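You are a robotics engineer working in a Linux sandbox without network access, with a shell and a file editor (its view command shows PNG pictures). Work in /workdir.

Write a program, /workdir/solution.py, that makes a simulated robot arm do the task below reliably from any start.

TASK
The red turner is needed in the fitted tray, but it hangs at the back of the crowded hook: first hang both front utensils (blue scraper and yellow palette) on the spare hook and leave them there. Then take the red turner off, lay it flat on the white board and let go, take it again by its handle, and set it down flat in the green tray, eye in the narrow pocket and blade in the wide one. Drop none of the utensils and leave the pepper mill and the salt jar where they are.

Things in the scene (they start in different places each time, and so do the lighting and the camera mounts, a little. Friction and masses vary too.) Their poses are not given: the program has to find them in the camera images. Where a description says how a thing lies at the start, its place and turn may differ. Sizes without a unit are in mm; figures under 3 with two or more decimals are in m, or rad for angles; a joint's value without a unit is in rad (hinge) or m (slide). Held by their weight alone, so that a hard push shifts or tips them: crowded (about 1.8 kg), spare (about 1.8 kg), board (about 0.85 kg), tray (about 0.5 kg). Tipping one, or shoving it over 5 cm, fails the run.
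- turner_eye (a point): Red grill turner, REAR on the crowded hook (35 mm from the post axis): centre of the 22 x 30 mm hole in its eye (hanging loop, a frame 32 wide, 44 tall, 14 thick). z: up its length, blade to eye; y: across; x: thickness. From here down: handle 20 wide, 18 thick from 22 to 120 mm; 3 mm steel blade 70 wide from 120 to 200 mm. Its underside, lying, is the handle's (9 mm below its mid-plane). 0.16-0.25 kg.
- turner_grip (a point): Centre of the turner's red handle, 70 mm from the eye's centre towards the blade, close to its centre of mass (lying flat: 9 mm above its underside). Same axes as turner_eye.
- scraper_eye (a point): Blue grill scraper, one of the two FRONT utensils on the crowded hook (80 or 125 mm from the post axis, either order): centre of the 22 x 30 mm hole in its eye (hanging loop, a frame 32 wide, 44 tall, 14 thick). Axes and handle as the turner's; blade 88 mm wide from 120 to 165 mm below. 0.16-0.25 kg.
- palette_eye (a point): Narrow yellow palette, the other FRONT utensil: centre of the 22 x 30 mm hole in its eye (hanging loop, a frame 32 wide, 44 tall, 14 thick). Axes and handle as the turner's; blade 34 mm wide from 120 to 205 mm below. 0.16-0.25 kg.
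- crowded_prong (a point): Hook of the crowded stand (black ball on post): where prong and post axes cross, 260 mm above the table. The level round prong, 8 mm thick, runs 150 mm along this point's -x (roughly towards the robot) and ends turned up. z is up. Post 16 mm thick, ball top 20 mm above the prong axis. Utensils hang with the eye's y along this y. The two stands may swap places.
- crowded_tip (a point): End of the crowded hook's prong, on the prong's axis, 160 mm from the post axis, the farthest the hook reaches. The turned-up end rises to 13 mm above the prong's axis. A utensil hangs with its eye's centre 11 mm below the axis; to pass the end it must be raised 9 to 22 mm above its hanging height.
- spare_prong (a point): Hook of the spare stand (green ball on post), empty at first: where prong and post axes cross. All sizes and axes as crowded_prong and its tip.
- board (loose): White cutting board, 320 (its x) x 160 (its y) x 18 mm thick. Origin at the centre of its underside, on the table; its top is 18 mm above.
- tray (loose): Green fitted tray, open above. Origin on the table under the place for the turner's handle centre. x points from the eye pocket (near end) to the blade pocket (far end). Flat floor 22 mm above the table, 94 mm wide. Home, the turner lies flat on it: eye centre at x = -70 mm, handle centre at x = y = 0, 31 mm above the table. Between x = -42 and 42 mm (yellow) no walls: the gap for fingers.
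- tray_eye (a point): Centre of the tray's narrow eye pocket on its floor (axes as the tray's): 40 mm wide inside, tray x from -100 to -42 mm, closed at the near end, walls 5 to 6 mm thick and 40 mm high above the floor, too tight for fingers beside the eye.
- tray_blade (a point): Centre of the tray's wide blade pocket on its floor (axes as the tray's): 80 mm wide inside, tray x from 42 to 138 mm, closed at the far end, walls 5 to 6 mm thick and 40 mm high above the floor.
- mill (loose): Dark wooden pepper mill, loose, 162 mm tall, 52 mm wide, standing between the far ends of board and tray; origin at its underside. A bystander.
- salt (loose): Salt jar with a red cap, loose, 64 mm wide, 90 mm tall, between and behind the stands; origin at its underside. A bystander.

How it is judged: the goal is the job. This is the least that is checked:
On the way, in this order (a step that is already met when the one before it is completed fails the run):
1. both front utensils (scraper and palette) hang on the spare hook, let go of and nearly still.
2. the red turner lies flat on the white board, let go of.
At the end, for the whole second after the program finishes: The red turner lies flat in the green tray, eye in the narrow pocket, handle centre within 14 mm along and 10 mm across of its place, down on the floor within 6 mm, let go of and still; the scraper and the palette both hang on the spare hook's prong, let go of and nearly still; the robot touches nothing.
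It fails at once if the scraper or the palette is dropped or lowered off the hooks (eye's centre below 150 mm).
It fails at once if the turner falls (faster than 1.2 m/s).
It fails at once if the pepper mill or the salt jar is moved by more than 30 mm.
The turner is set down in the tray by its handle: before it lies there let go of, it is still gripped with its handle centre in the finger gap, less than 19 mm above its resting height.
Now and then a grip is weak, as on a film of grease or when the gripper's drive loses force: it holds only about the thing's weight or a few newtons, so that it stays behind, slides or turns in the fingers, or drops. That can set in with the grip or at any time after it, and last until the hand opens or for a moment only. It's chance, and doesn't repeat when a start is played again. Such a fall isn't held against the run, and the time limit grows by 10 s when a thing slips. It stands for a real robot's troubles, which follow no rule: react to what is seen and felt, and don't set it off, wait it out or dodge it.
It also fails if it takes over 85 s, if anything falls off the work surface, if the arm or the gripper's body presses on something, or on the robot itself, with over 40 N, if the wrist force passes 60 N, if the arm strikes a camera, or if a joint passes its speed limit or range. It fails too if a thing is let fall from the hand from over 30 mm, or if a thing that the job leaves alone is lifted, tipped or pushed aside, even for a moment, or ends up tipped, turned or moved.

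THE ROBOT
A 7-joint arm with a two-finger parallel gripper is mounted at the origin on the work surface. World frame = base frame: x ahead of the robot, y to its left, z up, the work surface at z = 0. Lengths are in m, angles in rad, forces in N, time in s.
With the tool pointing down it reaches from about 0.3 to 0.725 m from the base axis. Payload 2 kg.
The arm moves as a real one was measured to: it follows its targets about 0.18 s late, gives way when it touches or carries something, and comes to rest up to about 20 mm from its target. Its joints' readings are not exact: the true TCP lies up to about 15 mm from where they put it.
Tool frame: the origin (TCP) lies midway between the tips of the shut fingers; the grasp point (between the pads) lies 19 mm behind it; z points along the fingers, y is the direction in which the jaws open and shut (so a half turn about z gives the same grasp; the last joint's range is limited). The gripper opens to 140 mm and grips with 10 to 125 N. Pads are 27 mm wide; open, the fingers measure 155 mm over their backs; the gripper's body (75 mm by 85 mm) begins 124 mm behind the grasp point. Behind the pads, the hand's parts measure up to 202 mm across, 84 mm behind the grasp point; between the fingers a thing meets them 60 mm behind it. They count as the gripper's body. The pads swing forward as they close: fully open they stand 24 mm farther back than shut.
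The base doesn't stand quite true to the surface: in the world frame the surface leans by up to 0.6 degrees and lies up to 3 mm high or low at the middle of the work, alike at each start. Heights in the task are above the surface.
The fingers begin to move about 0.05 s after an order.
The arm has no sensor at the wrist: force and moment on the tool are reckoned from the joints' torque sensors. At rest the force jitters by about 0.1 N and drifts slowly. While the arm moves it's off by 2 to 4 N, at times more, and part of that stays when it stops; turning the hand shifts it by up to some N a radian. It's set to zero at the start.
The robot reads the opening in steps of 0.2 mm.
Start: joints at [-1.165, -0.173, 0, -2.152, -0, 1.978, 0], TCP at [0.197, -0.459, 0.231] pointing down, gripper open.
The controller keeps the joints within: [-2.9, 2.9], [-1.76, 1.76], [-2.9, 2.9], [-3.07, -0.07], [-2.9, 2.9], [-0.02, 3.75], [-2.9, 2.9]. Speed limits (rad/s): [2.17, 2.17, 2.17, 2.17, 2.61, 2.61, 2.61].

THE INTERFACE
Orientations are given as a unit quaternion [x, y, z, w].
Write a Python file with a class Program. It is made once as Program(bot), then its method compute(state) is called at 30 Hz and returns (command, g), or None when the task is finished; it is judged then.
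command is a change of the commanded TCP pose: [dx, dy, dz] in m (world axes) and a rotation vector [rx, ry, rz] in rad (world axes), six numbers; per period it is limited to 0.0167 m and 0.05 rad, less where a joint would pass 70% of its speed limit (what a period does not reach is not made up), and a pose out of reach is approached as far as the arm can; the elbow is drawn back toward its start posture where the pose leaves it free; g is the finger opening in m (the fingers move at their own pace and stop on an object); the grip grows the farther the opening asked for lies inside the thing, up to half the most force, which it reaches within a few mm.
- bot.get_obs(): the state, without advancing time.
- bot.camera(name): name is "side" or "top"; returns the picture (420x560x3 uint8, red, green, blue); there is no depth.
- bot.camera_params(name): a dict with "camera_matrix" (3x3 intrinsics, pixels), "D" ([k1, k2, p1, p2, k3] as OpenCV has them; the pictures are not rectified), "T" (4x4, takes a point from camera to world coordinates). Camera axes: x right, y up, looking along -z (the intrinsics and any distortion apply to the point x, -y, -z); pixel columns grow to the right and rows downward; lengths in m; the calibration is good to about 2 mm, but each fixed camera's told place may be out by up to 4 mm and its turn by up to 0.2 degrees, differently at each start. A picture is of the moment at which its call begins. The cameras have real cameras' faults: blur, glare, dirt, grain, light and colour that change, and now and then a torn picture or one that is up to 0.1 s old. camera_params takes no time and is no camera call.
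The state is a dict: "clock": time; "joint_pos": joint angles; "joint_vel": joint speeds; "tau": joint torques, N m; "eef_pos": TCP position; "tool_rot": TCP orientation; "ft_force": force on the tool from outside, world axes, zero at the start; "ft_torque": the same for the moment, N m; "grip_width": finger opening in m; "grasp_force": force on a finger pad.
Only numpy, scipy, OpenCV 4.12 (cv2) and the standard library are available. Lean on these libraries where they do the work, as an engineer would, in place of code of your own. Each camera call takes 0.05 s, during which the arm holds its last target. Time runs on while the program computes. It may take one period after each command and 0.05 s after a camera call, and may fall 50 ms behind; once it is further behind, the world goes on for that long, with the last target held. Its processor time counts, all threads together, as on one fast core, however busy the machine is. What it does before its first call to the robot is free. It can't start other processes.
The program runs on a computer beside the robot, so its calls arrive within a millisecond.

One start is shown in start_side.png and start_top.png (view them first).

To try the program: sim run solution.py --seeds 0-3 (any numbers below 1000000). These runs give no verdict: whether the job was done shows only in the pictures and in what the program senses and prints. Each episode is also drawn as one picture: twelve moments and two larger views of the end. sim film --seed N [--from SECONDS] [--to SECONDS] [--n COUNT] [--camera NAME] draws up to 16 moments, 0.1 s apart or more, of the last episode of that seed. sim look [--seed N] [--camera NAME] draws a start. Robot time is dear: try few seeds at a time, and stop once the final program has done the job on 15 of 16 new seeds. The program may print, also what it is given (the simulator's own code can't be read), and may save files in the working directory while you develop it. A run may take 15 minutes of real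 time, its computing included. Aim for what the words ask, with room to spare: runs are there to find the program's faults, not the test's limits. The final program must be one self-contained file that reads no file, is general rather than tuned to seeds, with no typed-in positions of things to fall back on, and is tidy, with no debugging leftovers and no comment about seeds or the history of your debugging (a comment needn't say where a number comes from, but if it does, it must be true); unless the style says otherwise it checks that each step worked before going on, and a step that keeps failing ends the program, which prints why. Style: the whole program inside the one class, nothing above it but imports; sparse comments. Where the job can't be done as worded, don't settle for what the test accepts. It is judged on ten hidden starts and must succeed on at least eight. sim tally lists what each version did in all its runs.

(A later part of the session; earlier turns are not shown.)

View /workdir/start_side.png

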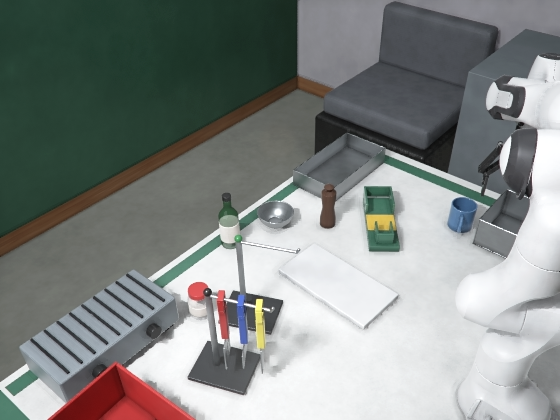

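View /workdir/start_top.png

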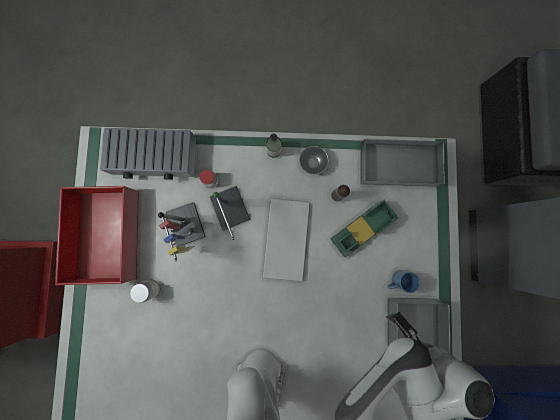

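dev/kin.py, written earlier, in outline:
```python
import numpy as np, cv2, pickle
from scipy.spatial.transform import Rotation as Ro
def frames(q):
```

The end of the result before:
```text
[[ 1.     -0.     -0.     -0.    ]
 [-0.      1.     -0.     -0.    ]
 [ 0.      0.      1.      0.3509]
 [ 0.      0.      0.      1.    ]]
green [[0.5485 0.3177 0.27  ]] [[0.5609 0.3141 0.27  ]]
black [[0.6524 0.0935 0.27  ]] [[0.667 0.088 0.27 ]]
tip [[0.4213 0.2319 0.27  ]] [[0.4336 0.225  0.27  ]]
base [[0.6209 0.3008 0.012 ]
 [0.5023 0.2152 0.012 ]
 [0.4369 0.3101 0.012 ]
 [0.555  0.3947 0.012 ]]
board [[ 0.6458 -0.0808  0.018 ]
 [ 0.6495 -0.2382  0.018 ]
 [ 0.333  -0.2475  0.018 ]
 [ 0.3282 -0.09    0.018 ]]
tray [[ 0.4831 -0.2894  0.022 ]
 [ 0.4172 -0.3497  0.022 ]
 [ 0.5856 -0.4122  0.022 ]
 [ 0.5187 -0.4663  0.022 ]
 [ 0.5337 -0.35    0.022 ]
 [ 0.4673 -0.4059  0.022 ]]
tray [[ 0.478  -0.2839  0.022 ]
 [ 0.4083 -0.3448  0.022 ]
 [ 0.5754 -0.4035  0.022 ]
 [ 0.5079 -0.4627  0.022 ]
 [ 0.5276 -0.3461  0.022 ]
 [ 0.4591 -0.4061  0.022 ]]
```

```bash
cd /workdir; cat > dev/ik.py <<'E'
import sys;sys.path.insert(0,'dev')
from kin import *
from scipy.optimize import least_squares
np.set_printoptions(precision=2,suppress=True)
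def fk(q):
    T=frames(q)[-1].copy();T[:3,3]+=T[:3,2]*.3509;return T
for th in (0,15,25,35,45,55):
  for r,z in ((.44,.19),(.47,.19),(.52,.18),(.62,.18),(.47,.22)):
    def f(x):
        T=fk([0,x[0],0,x[1],0,x[2],0]);return [T[0,3]-r,T[2,3]-z,T[2,2]+np.sin(np.radians(th)),T[0,2]-np.cos(np.radians(th))]
    s=least_squares(f,[0,-2.6,3.2]);F=frames([0,s.x[0],0,s.x[1],0,s.x[2],0])
    print(th,r,z,s.x,round(s.cost,6),'wrist',F[5][:3,3])
E
python3 dev/ik.py
```

```text
0 0.44 0.19 [-2.28 -4.29  3.58] 0.0 wrist [ 0.09 -0.    0.1 ]
0 0.47 0.19 [-2.42 -4.33  3.48] 0.0 wrist [ 0.12 -0.    0.1 ]
0 0.52 0.18 [ 0.91 -2.78  5.26] 0.0 wrist [ 0.17 -0.    0.09]
0 0.62 0.18 [ 0.83 -2.57  4.98] 0.0 wrist [ 0.27 -0.    0.09]
0 0.47 0.22 [-2.41 -4.24  3.41] 0.0 wrist [ 0.12 -0.    0.13]
15 0.44 0.19 [-2.12 -4.01  3.2 ] 0.0 wrist [ 0.08 -0.    0.2 ]
15 0.47 0.19 [-2.34 -4.06  3.03] 0.0 wrist [ 0.11 -0.    0.2 ]
15 0.52 0.18 [ 0.49 -3.03  4.82] 0.0 wrist [ 0.16 -0.    0.19]
15 0.62 0.18 [ 0.47 -2.78  4.56] 0.0 wrist [ 0.26 -0.    0.19]
15 0.47 0.22 [ 0.28 -3.22  4.81] 0.0 wrist [ 0.11 -0.    0.23]
25 0.44 0.19 [-0.03 -3.35  4.46] 0.0 wrist [ 0.08 -0.    0.26]
25 0.47 0.19 [-0.01 -3.27  4.4 ] 0.0 wrist [ 0.11 -0.    0.26]
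25 0.52 0.18 [ 0.11 -3.12  4.36] 0.0 wrist [ 0.16 -0.    0.25]
25 0.62 0.18 [ 0.22 -2.84  4.19] 0.0 wrist [ 0.26 -0.    0.25]
25 0.47 0.22 [-0.3  -3.32  4.15] 0.0 wrist [ 0.11 -0.    0.29]
35 0.44 0.19 [-0.7  -3.39  3.64] 0.0 wrist [ 0.1  -0.    0.32]
35 0.47 0.19 [-0.5  -3.29  3.74] 0.0 wrist [ 0.13 -0.    0.32]
35 0.52 0.18 [-0.24 -3.13  3.84] 0.0 wrist [ 0.18 -0.    0.31]
35 0.62 0.18 [ 0.01 -2.82  3.79] 0.0 wrist [ 0.28 -0.    0.31]
35 0.47 0.22 [-0.73 -3.28  3.52] 0.0 wrist [ 0.13 -0.    0.35]
45 0.44 0.19 [-0.91 -3.27  3.15] 0.0 wrist [ 0.13 -0.    0.38]
45 0.47 0.19 [-0.71 -3.18  3.26] 0.0 wrist [ 0.16 -0.    0.38]
45 0.52 0.18 [-0.43 -3.04  3.39] 0.0 wrist [ 0.21 -0.    0.37]
45 0.62 0.18 [-0.12 -2.73  3.4 ] 0.0 wrist [ 0.31 -0.    0.37]
45 0.47 0.22 [-0.83 -3.15  3.11] 0.0 wrist [ 0.16 -0.    0.41]
55 0.44 0.19 [-0.86 -3.1   2.86] 0.0 wrist [ 0.17 -0.    0.43]
55 0.47 0.19 [-0.7  -3.02  2.93] 0.0 wrist [ 0.2  -0.    0.43]
55 0.52 0.18 [-0.46 -2.89  3.04] 0.0 wrist [ 0.25 -0.    0.42]
55 0.62 0.18 [-0.14 -2.59  3.05] 0.0 wrist [ 0.35 -0.    0.42]
55 0.47 0.22 [-0.78 -2.98  2.81] 0.0 wrist [ 0.2  -0.    0.46]
```

```bash
cd /workdir; cat > dev/probe1.py <<'E'
import numpy as np, cv2, pickle
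from scipy.spatial.transform import Rotation as Ro
def tool(head,pitch,flip=False):
    R=Ro.from_euler('z',head)*Ro.from_euler('y',pitch-np.pi/2)*Ro.from_euler('x',np.pi)
    return R*Ro.from_euler('z',np.pi) if flip else R
class Program:
    def __init__(s,bot):
        s.bot=bot; s.st=bot.get_obs(); s.log=[]; s.ims=[]
        s.p=s.st['eef_pos'].copy(); s.R=Ro.from_quat(s.st['tool_rot']); s.g=.14
        s.gen=s.run()
    def move(s,p,R,T,wait=1.):
        p0,R0=s.p,s.R; rv=(R*R0.inv()).as_rotvec(); n=int(T*30); u0=0
        for i in range(1,n+1):
            t=i/n;u=t*t*t*(10-15*t+6*t*t)
            s.p=p0+(p-p0)*u; s.R=Ro.from_rotvec(rv*u)*R0
            yield np.r_[(p-p0)*(u-u0),rv*(u-u0)]; u0=u
        for i in range(int(wait*30)): yield np.zeros(6)
        print(round(s.st['clock'],1),np.round((s.st['eef_pos']-s.p)*1e3,1),np.round((Ro.from_quat(s.st['tool_rot'])*s.R.inv()).as_rotvec(degrees=True),1),np.round(s.st['joint_pos'],2),np.round(s.st['ft_force'],1))
    def snap(s):
        s.ims.append(dict(st=s.st,side=s.bot.camera('side'),top=s.bot.camera('top')))
    def run(s):
        s.snap()
        d=np.radians
        s.g=.06
        yield from s.move(np.array([.42,-.15,.33]),tool(d(-10),d(80)),1.5,0)
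        h=d(25);u=np.array([np.cos(h),np.sin(h),0])
        P=np.array([.66,.09,.245])-u*.19
        yield from s.move(P,tool(h,d(62)),1.5); s.snap()
        s.g=.032
        yield from s.move(P+[0,.003,0],s.R,.2); s.snap()
        s.g=0
        yield from s.move(P+[0,.003,.003],s.R,.2); s.snap()
        s.g=.14
        yield from s.move(P+[0,0,0],s.R,.2,1.5); s.snap()
        s.g=.06
        h=d(35);u=np.array([np.cos(h),np.sin(h),0])
        P=np.array([.555,.316,.245])-u*.19
        yield from s.move(P,tool(h,d(62)),1.5); s.snap()
        yield from s.move(P+u*.08+[0,0,.06],tool(h,d(62)),1.); s.snap()
        s.g=.032
        yield from s.move(np.array([.42,0,.3]),tool(d(0),d(80)),1.5,0)
        yield from s.move(np.array([.45,-.15,.25]),tool(d(0),d(90))*Ro.from_euler('z',-1.5),2,0)
        yield from s.move(np.array([.44,-.19,.15]),tool(d(30),d(28),True),3); s.snap()
        yield from s.move(np.array([.44,-.19,.06]),tool(d(30),d(28),True),1); s.snap()
        yield from s.move(np.array([.44,-.19,.2]),tool(d(30),d(28),True),1,0)
        s.g=.06
        yield from s.move(np.array([.5,-.16,.12]),tool(d(30),d(90),True),2); s.snap()
        yield from s.move(np.array([.5,-.16,.12]),tool(d(120),d(90)),2,0)
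        yield from s.move(np.array([.52,-.4,.12]),tool(d(-50),d(90)),3); s.snap()
    def compute(s,st):
        s.st=st; s.log.append((st,s.p,s.R.as_quat()))
        try: return next(s.gen),s.g
        except StopIteration:
            pickle.dump(dict(log=s.log,ims=s.ims,side=s.bot.camera_params('side'),top=s.bot.camera_params('top')),open('/workdir/data/p1.pkl','wb'))
E
sim run dev/probe1.py --seeds 0; ls pics
```

```text
seed 0: ran (34.55 s, 0.05 s of it while the program computed)
  peaks (forces smoothed over 0.04 s; joint_speed as a share of its limit): {'wrist_N': 4.2, 'joint_speed': 0.68}
  printed:
    1.6 [-5.6 -5.8 -7.8] [-0.6  0.4 -2.6] [-0.65 -0.57  0.22 -2.31  0.15  1.92 -0.27] [-6.5  0.  -2.8]
    4.1 [-2.2  0.9 -0.5] [ 0.7  0.7 -0.7] [-0.1  -0.61  0.   -2.68  0.4   2.45 -0.78] [-9.7 -5.2 -3.8]
    5.4 [-1.9  0.8 -0.8] [0.5 0.4 0.4] [-0.07 -0.61 -0.03 -2.68  0.38  2.46 -0.78] [-9.5 -6.  -3.6]
    6.7 [-2.3  0.1 -4.2] [0.3 0.4 0.8] [-0.04 -0.61 -0.06 -2.68  0.35  2.46 -0.78] [-8.2 -5.2 -4. ]
    8.5 [-1.9  0.3 -1.2] [0.4 0.3 0.9] [-0.02 -0.61 -0.08 -2.68  0.33  2.47 -0.77] [-6.7 -3.7 -3.9]
    11.1 [ 0.5 -0.5 -3.9] [-0.2  0.8  0.8] [ 0.28 -0.79  0.16 -2.82  0.35  2.47 -0.44] [-8.2 -7.  -3.1]
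    13.2 [-1.4 -2.2 -3.5] [ 0.4 -0.9  0.6] [ 0.35 -0.58  0.1  -2.55  0.21  2.46 -0.3 ] [-8.  -6.3 -3.1]
    14.8 [-0.1  7.9 -4.6] [ 1.  -1.5  2.1] [ 0.05 -0.66 -0.04 -2.47 -0.01  2.01 -0.01] [-7.4 -3.2 -1.6]
    16.8 [-0.1  9.1 -5.8] [ 1.3 -1.  -2.2] [ 0.1  -0.3  -0.38 -2.23 -0.09  1.96 -1.7 ] [ -6.5 -11.8  -2.6]
    20.8 [29.1 37.3 36.3] [  8.9  15.1 -26.6] [ 0.47 -1.7  -1.57 -2.87 -1.59  2.34 -2.88] [  3.4 -12.1   3.1]
    22.9 [28.2 37.7 37.8] [  8.7  14.8 -25.6] [ 0.57 -1.33 -1.87 -2.81 -1.8   2.79 -2.83] [  3.3 -10.3   3.5]
    24.0 [34.1 31.5 -9.3] [  8.1  15.8 -27. ] [ 0.5  -1.51 -1.51 -2.85 -1.5   2.48 -2.86] [  2.4 -12.6   2.8]
    27.0 [29.6 37.6  0.4] [-17.7  -1.  -25.7] [ 1.74 -0.62 -1.64 -2.1  -0.97  1.84 -2.67] [  3.6 -11.   -0.9]
    29.1 [31.4 28.   1.7] [ -2.1  17.7 -22.5] [ 2.02 -0.71 -1.99 -1.66 -0.61  1.61 -1.53] [ -5.6 -14.6   0.4]
    33.1 [32.  32.8  7.5] [  5.4 -17.1 -11.7] [ 1.35 -0.59 -1.92 -1.99 -0.45  2.38  0.68] [-2.5  1.2  1.9]
seed 0 drawn, picture: /workdir/pics/film_13_0.png
1 run
a0s.png
a0t.png
a1s.png
a1t.png
all_side.png
all_top.png
film_13_0.png
look_1.png
```

View /workdir/pics/film_13_0.png

```bash
cd /workdir; cat > dev/v2.py <<'E'
import pickle,cv2,numpy as np,sys
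from scipy.spatial.transform import Rotation as Ro
d=pickle.load(open(sys.argv[1],'rb'))
def proj(cp,P):
    c=(P-cp['T'][:3,3])@cp['T'][:3,:3]*[1,-1,-1]
    return cv2.projectPoints(c.reshape(-1,3),np.zeros(3),np.zeros(3),cp['camera_matrix'],cp['D'])[0].reshape(-1,2)
rows=[]
for n,w in (('side',60),('top',40)):
    r=[]
    for k in map(int,sys.argv[2:]):
        m=d['ims'][k];u=proj(d[n],m['st']['eef_pos'])[0];c=np.round(u).astype(int)
        im=cv2.copyMakeBorder(m[n][...,::-1],99,99,99,99,0)[c[1]+99-w:c[1]+99+w,c[0]+99-w:c[0]+99+w]
        im=cv2.resize(im,(480,480),interpolation=cv2.INTER_CUBIC);cv2.circle(im,tuple(((u-c+w+.5)*240/w).astype(int)),2,(0,0,255),-1);r.append(im)
    rows.append(np.hstack(r))
cv2.imwrite('pics/v.png',np.vstack(rows))
E
python3 dev/v2.py data/p1.pkl 1 2 3 5
```

View /workdir/pics/v.png

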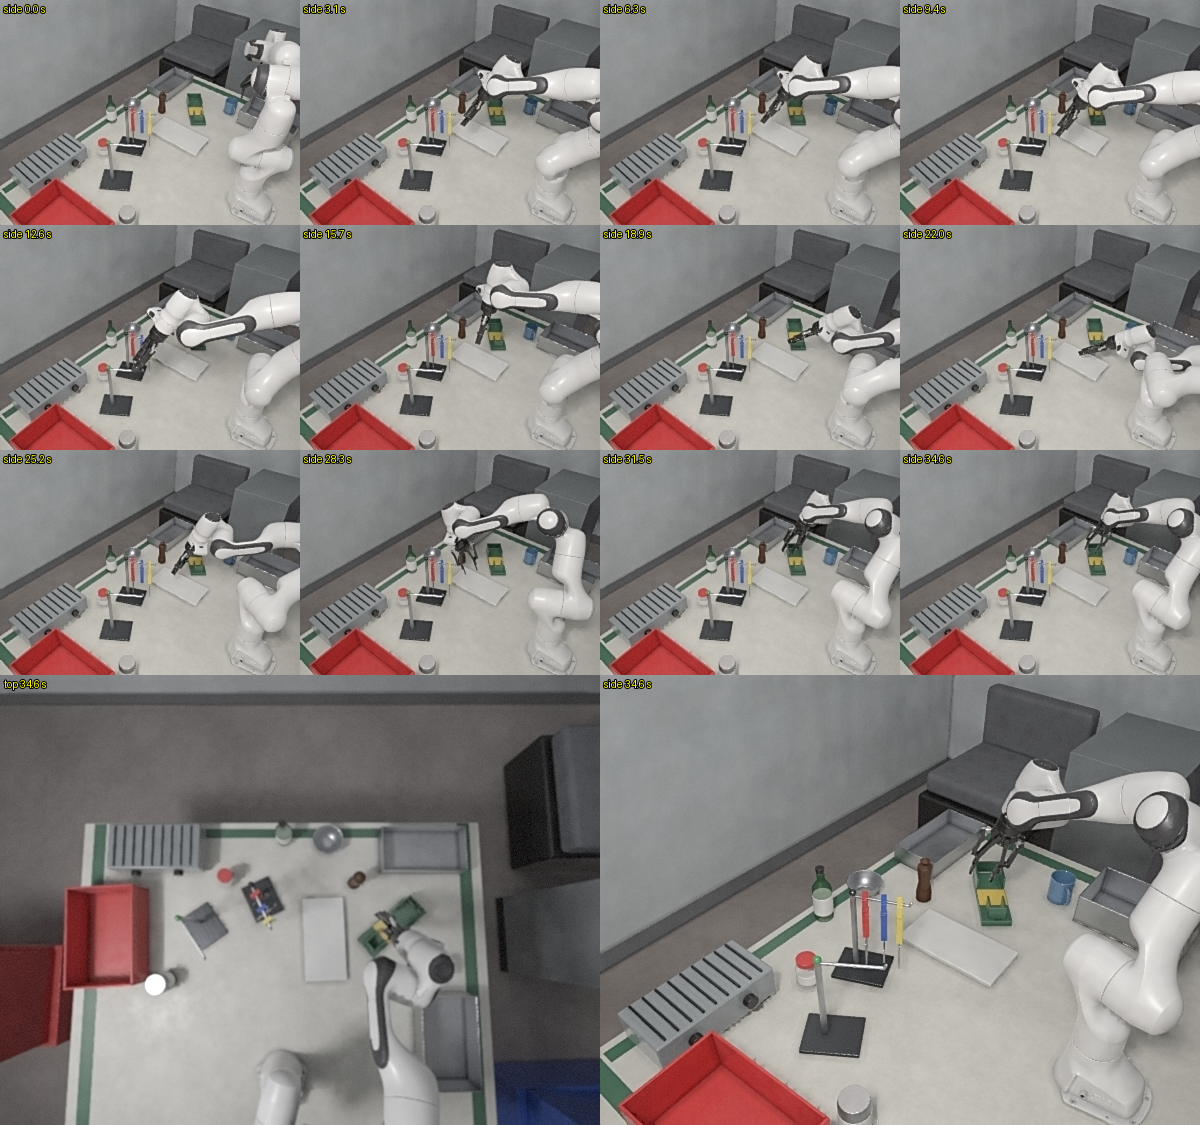

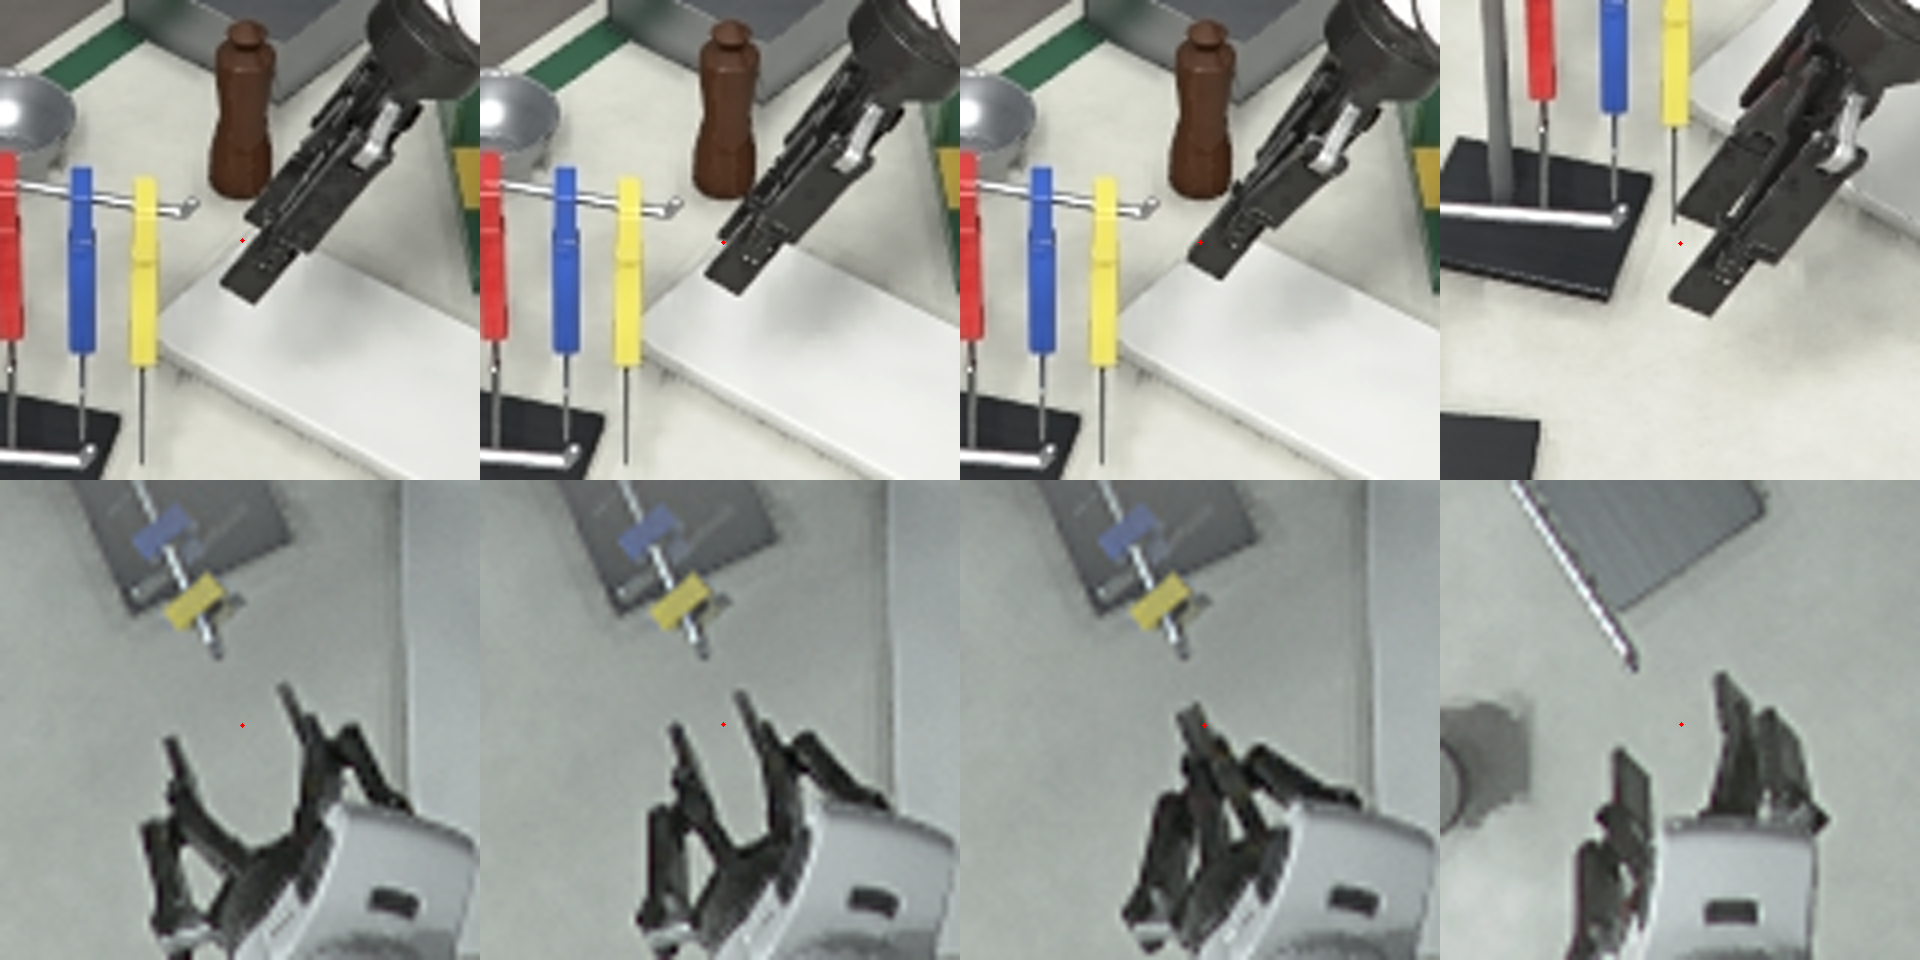

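```bash
cd /workdir; cat > dev/ctl.py <<'E'
import sys;sys.path.insert(0,'dev')
from kin import *
np.set_printoptions(precision=2,suppress=True,linewidth=150)
Q0=np.array([-1.165,-0.173,0,-2.152,0,1.978,0])
LO=np.array([-2.9,-1.76,-2.9,-3.07,-2.9,-.02,-2.9]);HI=np.array([2.9,1.76,2.9,-.07,2.9,3.75,2.9])
def fkj(q):
    F=frames(q);p=F[-1][:3,3]+F[-1][:3,2]*.3509
    J=np.array([np.r_[np.cross(f[:3,2],p-f[:3,3]),f[:3,2]] for f in F]).T
    return p,F[-1][:3,:3],J
def step(q,p,R,k,W):
    for it in range(3):
        p0,R0,J=fkj(q);e=np.r_[p-p0,Ro.from_matrix(R@R0.T).as_rotvec()]
        Ji=J.T@np.linalg.inv(J@J.T+1e-5*np.eye(6))
        q=q+Ji@e+(it==0)*k*(np.eye(7)-np.linalg.pinv(J)@J)@(W*(Q0-q))
    return q
if __name__=='__main__':
    L=pickle.load(open('data/p1.pkl','rb'))['log']
    for W in ([1]*7,[0,1,1,1,1,1,1],[0,0,1,0,0,0,0],[0,1,1,1,1,1,0],[1,1,1,1,1,1,0],[0,0,1,0,1,0,0]):
      for k in (.005,.01,.02,.05):
        q=Q0.copy();E=[]
        for i,(st,p,r) in enumerate(L[:490]):
            q=step(q,p,Ro.from_quat(r).as_matrix(),k,np.array(W))
            if i+5<len(L):E.append(q-L[i+5][0]['joint_pos'])
        print(W,k,np.sqrt(np.mean(np.square(E),0)))
    for st,p,r in L[30:330:4]:print(round(st['clock'],2),(p-L[115][1])*1e3,(st['eef_pos']-L[115][1])*1e3,st['joint_pos'],st['grip_width'].__round__(4))
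E
python3 dev/ctl.py
```

```text
[1, 1, 1, 1, 1, 1, 1] 0.005 [0.32 0.04 0.28 0.03 0.23 0.07 0.17]
[1, 1, 1, 1, 1, 1, 1] 0.01 [0.3  0.04 0.27 0.03 0.21 0.06 0.15]
[1, 1, 1, 1, 1, 1, 1] 0.02 [0.29 0.04 0.26 0.03 0.2  0.06 0.15]
[1, 1, 1, 1, 1, 1, 1] 0.05 [0.3  0.04 0.27 0.03 0.2  0.06 0.15]
[0, 1, 1, 1, 1, 1, 1] 0.005 [0.07 0.03 0.07 0.03 0.06 0.02 0.04]
[0, 1, 1, 1, 1, 1, 1] 0.01 [0.09 0.03 0.08 0.03 0.08 0.02 0.07]
[0, 1, 1, 1, 1, 1, 1] 0.02 [0.17 0.03 0.16 0.03 0.17 0.03 0.13]
[0, 1, 1, 1, 1, 1, 1] 0.05 [0.22 0.03 0.21 0.03 0.23 0.04 0.18]
[0, 0, 1, 0, 0, 0, 0] 0.005 [0.27 0.04 0.25 0.03 0.21 0.06 0.15]
[0, 0, 1, 0, 0, 0, 0] 0.01 [0.2  0.03 0.19 0.03 0.16 0.05 0.11]
[0, 0, 1, 0, 0, 0, 0] 0.02 [0.12 0.03 0.12 0.03 0.1  0.03 0.07]
[0, 0, 1, 0, 0, 0, 0] 0.05 [0.05 0.03 0.05 0.03 0.04 0.02 0.03]
[0, 1, 1, 1, 1, 1, 0] 0.005 [0.17 0.03 0.16 0.03 0.13 0.04 0.09]
[0, 1, 1, 1, 1, 1, 0] 0.01 [0.08 0.03 0.08 0.03 0.06 0.02 0.05]
[0, 1, 1, 1, 1, 1, 0] 0.02 [0.02 0.03 0.02 0.03 0.03 0.02 0.04]
[0, 1, 1, 1, 1, 1, 0] 0.05 [0.09 0.03 0.08 0.03 0.08 0.03 0.07]
[1, 1, 1, 1, 1, 1, 0] 0.005 [0.42 0.07 0.37 0.04 0.31 0.1  0.22]
[1, 1, 1, 1, 1, 1, 0] 0.01 [0.43 0.07 0.38 0.04 0.32 0.11 0.23]
[1, 1, 1, 1, 1, 1, 0] 0.02 [0.43 0.07 0.38 0.04 0.32 0.11 0.23]
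[1, 1, 1, 1, 1, 1, 0] 0.05 [0.44 0.06 0.39 0.04 0.32 0.11 0.23]
[0, 0, 1, 0, 1, 0, 0] 0.005 [0.15 0.03 0.14 0.03 0.12 0.03 0.08]
[0, 0, 1, 0, 1, 0, 0] 0.01 [0.05 0.03 0.05 0.03 0.04 0.02 0.04]
[0, 0, 1, 0, 1, 0, 0] 0.02 [0.06 0.03 0.05 0.03 0.07 0.02 0.06]
[0, 0, 1, 0, 1, 0, 0] 0.05 [0.12 0.03 0.11 0.03 0.13 0.03 0.1 ]
1.1 [-114.66 -224.33   63.97] [-146.76 -293.45   44.02] [-0.89 -0.48  0.14 -2.31  0.11  1.93 -0.18] 0.06
1.23 [ -89.62 -189.8    75.21] [-114.72 -242.2    60.59] [-0.8  -0.53  0.18 -2.32  0.13  1.92 -0.22] 0.06
1.37 [ -74.37 -168.76   82.05] [ -91.46 -201.73   70.97] [-0.72 -0.56  0.21 -2.32  0.15  1.92 -0.24] 0.06
1.5 [ -68.4  -160.53   84.73] [ -78.56 -175.41   75.2 ] [-0.67 -0.57  0.22 -2.32  0.15  1.92 -0.26] 0.06
1.63 [ -67.79 -159.69   84.99] [ -72.35 -163.61   77.68] [-0.64 -0.57  0.22 -2.31  0.15  1.92 -0.28] 0.06
1.77 [ -67.02 -157.86   84.02] [ -70.7  -160.56   78.66] [-0.63 -0.57  0.22 -2.31  0.15  1.92 -0.28] 0.06
1.9 [ -63.87 -150.45   80.08] [ -70.29 -159.47   79.33] [-0.62 -0.57  0.21 -2.31  0.15  1.92 -0.29] 0.06
2.03 [ -57.72 -135.96   72.36] [ -68.2  -155.36   79.86] [-0.6  -0.57  0.19 -2.31  0.15  1.92 -0.3 ] 0.06
2.17 [ -48.83 -115.02   61.22] [ -59.97 -145.2    75.51] [-0.56 -0.57  0.18 -2.33  0.16  1.95 -0.33] 0.06
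2.3 [-38.13 -89.8   47.8 ] [ -47.86 -126.58   64.49] [-0.51 -0.57  0.17 -2.37  0.19  2.01 -0.38] 0.06
2.43 [-26.9  -63.35  33.72] [ -35.72 -101.94   50.45] [-0.45 -0.59  0.15 -2.44  0.23  2.09 -0.44] 0.06
2.57 [-16.53 -38.94  20.73] [-24.76 -74.63  35.93] [-0.38 -0.6   0.13 -2.5   0.27  2.18 -0.52] 0.06
2.7 [ -8.26 -19.46  10.36] [-15.53 -48.6   21.93] [-0.31 -0.61  0.11 -2.57  0.32  2.27 -0.6 ] 0.06
2.83 [-2.87 -6.75  3.59] [ -9.06 -27.23  10.05] [-0.24 -0.61  0.09 -2.62  0.36  2.35 -0.68] 0.06
2.97 [-0.41 -0.98  0.52] [ -5.76 -12.45   2.2 ] [-0.19 -0.61  0.07 -2.65  0.39  2.41 -0.74] 0.06
3.1 [0. 0. 0.] [-4.46 -4.83 -1.75] [-0.16 -0.61  0.05 -2.67  0.4   2.44 -0.77] 0.06
3.23 [0. 0. 0.] [-4.05 -2.72 -2.72] [-0.14 -0.61  0.04 -2.68  0.4   2.44 -0.78] 0.06
3.37 [0. 0. 0.] [-3.61 -2.41 -2.2 ] [-0.13 -0.61  0.03 -2.68  0.4   2.45 -0.78] 0.06
3.5 [0. 0. 0.] [-3.28 -2.02 -1.75] [-0.13 -0.61  0.03 -2.68  0.4   2.45 -0.78] 0.06
3.63 [0. 0. 0.] [-2.98 -1.32 -1.33] [-0.12 -0.61  0.02 -2.68  0.4   2.45 -0.78] 0.06
3.77 [0. 0. 0.] [-2.7  -0.6  -0.98] [-0.12 -0.61  0.02 -2.68  0.4   2.45 -0.78] 0.06
3.9 [0. 0. 0.] [-2.49  0.03 -0.75] [-0.11 -0.61  0.01 -2.68  0.4   2.45 -0.78] 0.06
4.03 [0. 0. 0.] [-2.32  0.62 -0.6 ] [-0.11 -0.61  0.01 -2.68  0.4   2.45 -0.78] 0.06
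4.27 [0.   0.63 0.  ] [-2.07  1.5  -0.38] [-0.1  -0.61 -0.   -2.68  0.4   2.45 -0.78] 0.0576
4.4 [0. 3. 0.] [-2.02  1.87 -0.38] [-0.1  -0.61 -0.   -2.68  0.4   2.45 -0.78] 0.0322
4.53 [0. 3. 0.] [-1.9   3.49 -0.5 ] [-0.09 -0.61 -0.   -2.68  0.4   2.46 -0.78] 0.032
4.67 [0. 3. 0.] [-1.88  4.39 -0.65] [-0.09 -0.61 -0.01 -2.68  0.39  2.46 -0.78] 0.032
4.8 [0. 3. 0.] [-1.9   4.27 -0.72] [-0.08 -0.61 -0.01 -2.68  0.39  2.46 -0.78] 0.032
4.93 [0. 3. 0.] [-1.91  4.   -0.74] [-0.08 -0.61 -0.02 -2.68  0.39  2.46 -0.78] 0.032
5.07 [0. 3. 0.] [-1.9   3.87 -0.75] [-0.07 -0.61 -0.02 -2.68  0.38  2.46 -0.78] 0.032
5.2 [0. 3. 0.] [-1.9   3.83 -0.78] [-0.07 -0.61 -0.02 -2.68  0.38  2.46 -0.78] 0.032
5.33 [0. 3. 0.] [-1.9   3.78 -0.82] [-0.07 -0.61 -0.03 -2.68  0.38  2.46 -0.78] 0.032
5.57 [0.   3.   0.63] [-1.89  3.71 -0.87] [-0.06 -0.61 -0.03 -2.68  0.37  2.46 -0.78] 0.0296
5.7 [0. 3. 3.] [-1.95  3.6  -0.93] [-0.06 -0.61 -0.04 -2.68  0.37  2.46 -0.78] 0.0005
5.83 [0. 3. 3.] [-2.08  3.25 -1.04] [-0.06 -0.61 -0.04 -2.68  0.37  2.46 -0.78] 0.0
5.97 [0. 3. 3.] [-2.18  3.13 -1.12] [-0.06 -0.61 -0.04 -2.68  0.37  2.46 -0.78] 0.0
6.1 [0. 3. 3.] [-2.27  3.12 -1.17] [-0.05 -0.61 -0.04 -2.68  0.36  2.46 -0.78] 0.0
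6.23 [0. 3. 3.] [-2.34  3.12 -1.21] [-0.05 -0.61 -0.05 -2.68  0.36  2.46 -0.78] 0.0
6.37 [0. 3. 3.] [-2.33  3.13 -1.22] [-0.05 -0.61 -0.05 -2.68  0.36  2.46 -0.78] 0.0
6.5 [0. 3. 3.] [-2.31  3.14 -1.2 ] [-0.05 -0.61 -0.05 -2.68  0.36  2.46 -0.78] 0.0
6.63 [0. 3. 3.] [-2.28  3.13 -1.19] [-0.04 -0.61 -0.05 -2.68  0.35  2.46 -0.78] 0.0
6.87 [0.   2.37 2.37] [-2.24  3.15 -1.17] [-0.04 -0.61 -0.06 -2.68  0.35  2.47 -0.77] 0.0024
7.0 [0. 0. 0.] [-2.17  2.85 -1.11] [-0.04 -0.61 -0.06 -2.68  0.35  2.47 -0.77] 0.0348
7.13 [0. 0. 0.] [-1.98  1.23 -0.97] [-0.04 -0.61 -0.07 -2.68  0.35  2.47 -0.77] 0.0682
7.27 [0. 0. 0.] [-1.97  0.28 -0.99] [-0.03 -0.61 -0.07 -2.68  0.35  2.47 -0.77] 0.1016
7.4 [0. 0. 0.] [-1.97  0.29 -1.03] [-0.03 -0.61 -0.07 -2.68  0.34  2.47 -0.77] 0.1349
7.53 [0. 0. 0.] [-1.91  0.41 -1.01] [-0.03 -0.61 -0.07 -2.68  0.34  2.47 -0.77] 0.14
7.67 [0. 0. 0.] [-1.92  0.44 -1.04] [-0.03 -0.61 -0.08 -2.68  0.34  2.47 -0.77] 0.14
7.8 [0. 0. 0.] [-1.91  0.4  -1.06] [-0.03 -0.61 -0.08 -2.68  0.34  2.47 -0.77] 0.14
7.93 [0. 0. 0.] [-1.91  0.36 -1.08] [-0.03 -0.61 -0.08 -2.68  0.34  2.47 -0.77] 0.14
8.07 [0. 0. 0.] [-1.9   0.33 -1.1 ] [-0.02 -0.61 -0.08 -2.68  0.34  2.47 -0.77] 0.14
8.2 [0. 0. 0.] [-1.89  0.33 -1.12] [-0.02 -0.61 -0.08 -2.68  0.34  2.47 -0.77] 0.14
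8.33 [0. 0. 0.] [-1.88  0.34 -1.13] [-0.02 -0.61 -0.08 -2.68  0.34  2.47 -0.77] 0.14
8.47 [0. 0. 0.] [-1.87  0.33 -1.14] [-0.02 -0.61 -0.08 -2.68  0.33  2.47 -0.77] 0.14
8.7 [-0.24  0.53  0.  ] [-1.83  0.31 -1.14] [-0.02 -0.61 -0.09 -2.68  0.33  2.47 -0.77] 0.1301
8.83 [-2.6  5.8  0. ] [-1.93  0.59 -1.28] [-0.02 -0.61 -0.09 -2.68  0.33  2.47 -0.77] 0.0969
8.97 [-8.64 19.29  0.  ] [-2.56  3.36 -2.13] [-0.01 -0.61 -0.09 -2.68  0.33  2.47 -0.77] 0.0635
9.1 [-18.56  41.41   0.  ] [-4.85 12.34 -4.21] [ 0.   -0.61 -0.08 -2.69  0.33  2.47 -0.76] 0.06
9.23 [-31.53  70.34   0.  ] [-10.72  30.76  -5.71] [ 0.02 -0.62 -0.06 -2.71  0.33  2.47 -0.73] 0.06
9.37 [-46.06 102.77   0.  ] [-20.73  58.06  -5.65] [ 0.06 -0.66 -0.02 -2.73  0.33  2.47 -0.69] 0.06
9.5 [-60.37 134.68   0.  ] [-34.11  90.05  -4.79] [ 0.1  -0.7   0.03 -2.76  0.33  2.47 -0.63] 0.06
9.63 [-72.69 162.18   0.  ] [-49.09 122.48  -3.96] [ 0.14 -0.74  0.07 -2.78  0.34  2.47 -0.58] 0.06
9.77 [-81.68 182.24   0.  ] [-63.49 151.8   -3.46] [ 0.18 -0.77  0.12 -2.8   0.35  2.47 -0.53] 0.06
9.9 [-86.74 193.53   0.  ] [-75.04 173.92  -3.39] [ 0.22 -0.79  0.15 -2.81  0.35  2.47 -0.49] 0.06
10.03 [-88.37 197.16   0.  ] [-82.29 187.2   -3.59] [ 0.24 -0.79  0.17 -2.82  0.36  2.47 -0.46] 0.06
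10.17 [-88.44 197.32   0.  ] [-85.34 192.74  -3.82] [ 0.25 -0.79  0.17 -2.82  0.36  2.47 -0.45] 0.06
10.3 [-88.44 197.32   0.  ] [-85.88 193.57  -3.99] [ 0.26 -0.79  0.17 -2.82  0.36  2.47 -0.45] 0.06
10.43 [-88.44 197.32   0.  ] [-86.03 193.7   -4.11] [ 0.26 -0.79  0.17 -2.82  0.36  2.47 -0.45] 0.06
10.57 [-88.44 197.32   0.  ] [-86.51 194.52  -4.2 ] [ 0.26 -0.79  0.17 -2.82  0.36  2.47 -0.45] 0.06
10.7 [-88.44 197.32   0.  ] [-87.12 195.59  -4.17] [ 0.26 -0.79  0.17 -2.82  0.36  2.47 -0.44] 0.06
10.83 [-88.44 197.32   0.  ] [-87.64 196.49  -4.05] [ 0.27 -0.79  0.17 -2.82  0.36  2.47 -0.44] 0.06
10.97 [-88.44 197.32   0.  ] [-87.91 196.83  -3.95] [ 0.27 -0.79  0.16 -2.82  0.35  2.47 -0.44] 0.06
11.1 [-88.44 197.32   0.  ] [-87.98 196.81  -3.89] [ 0.28 -0.79  0.16 -2.82  0.35  2.47 -0.44] 0.06
11.33 [-87.18 198.2    1.15] [-88.13 196.89  -3.84] [ 0.28 -0.79  0.15 -2.82  0.34  2.47 -0.43] 0.06
11.47 [-80.45 202.91   7.31] [-87.75 196.82  -3.45] [ 0.29 -0.79  0.15 -2.82  0.33  2.47 -0.43] 0.06
```

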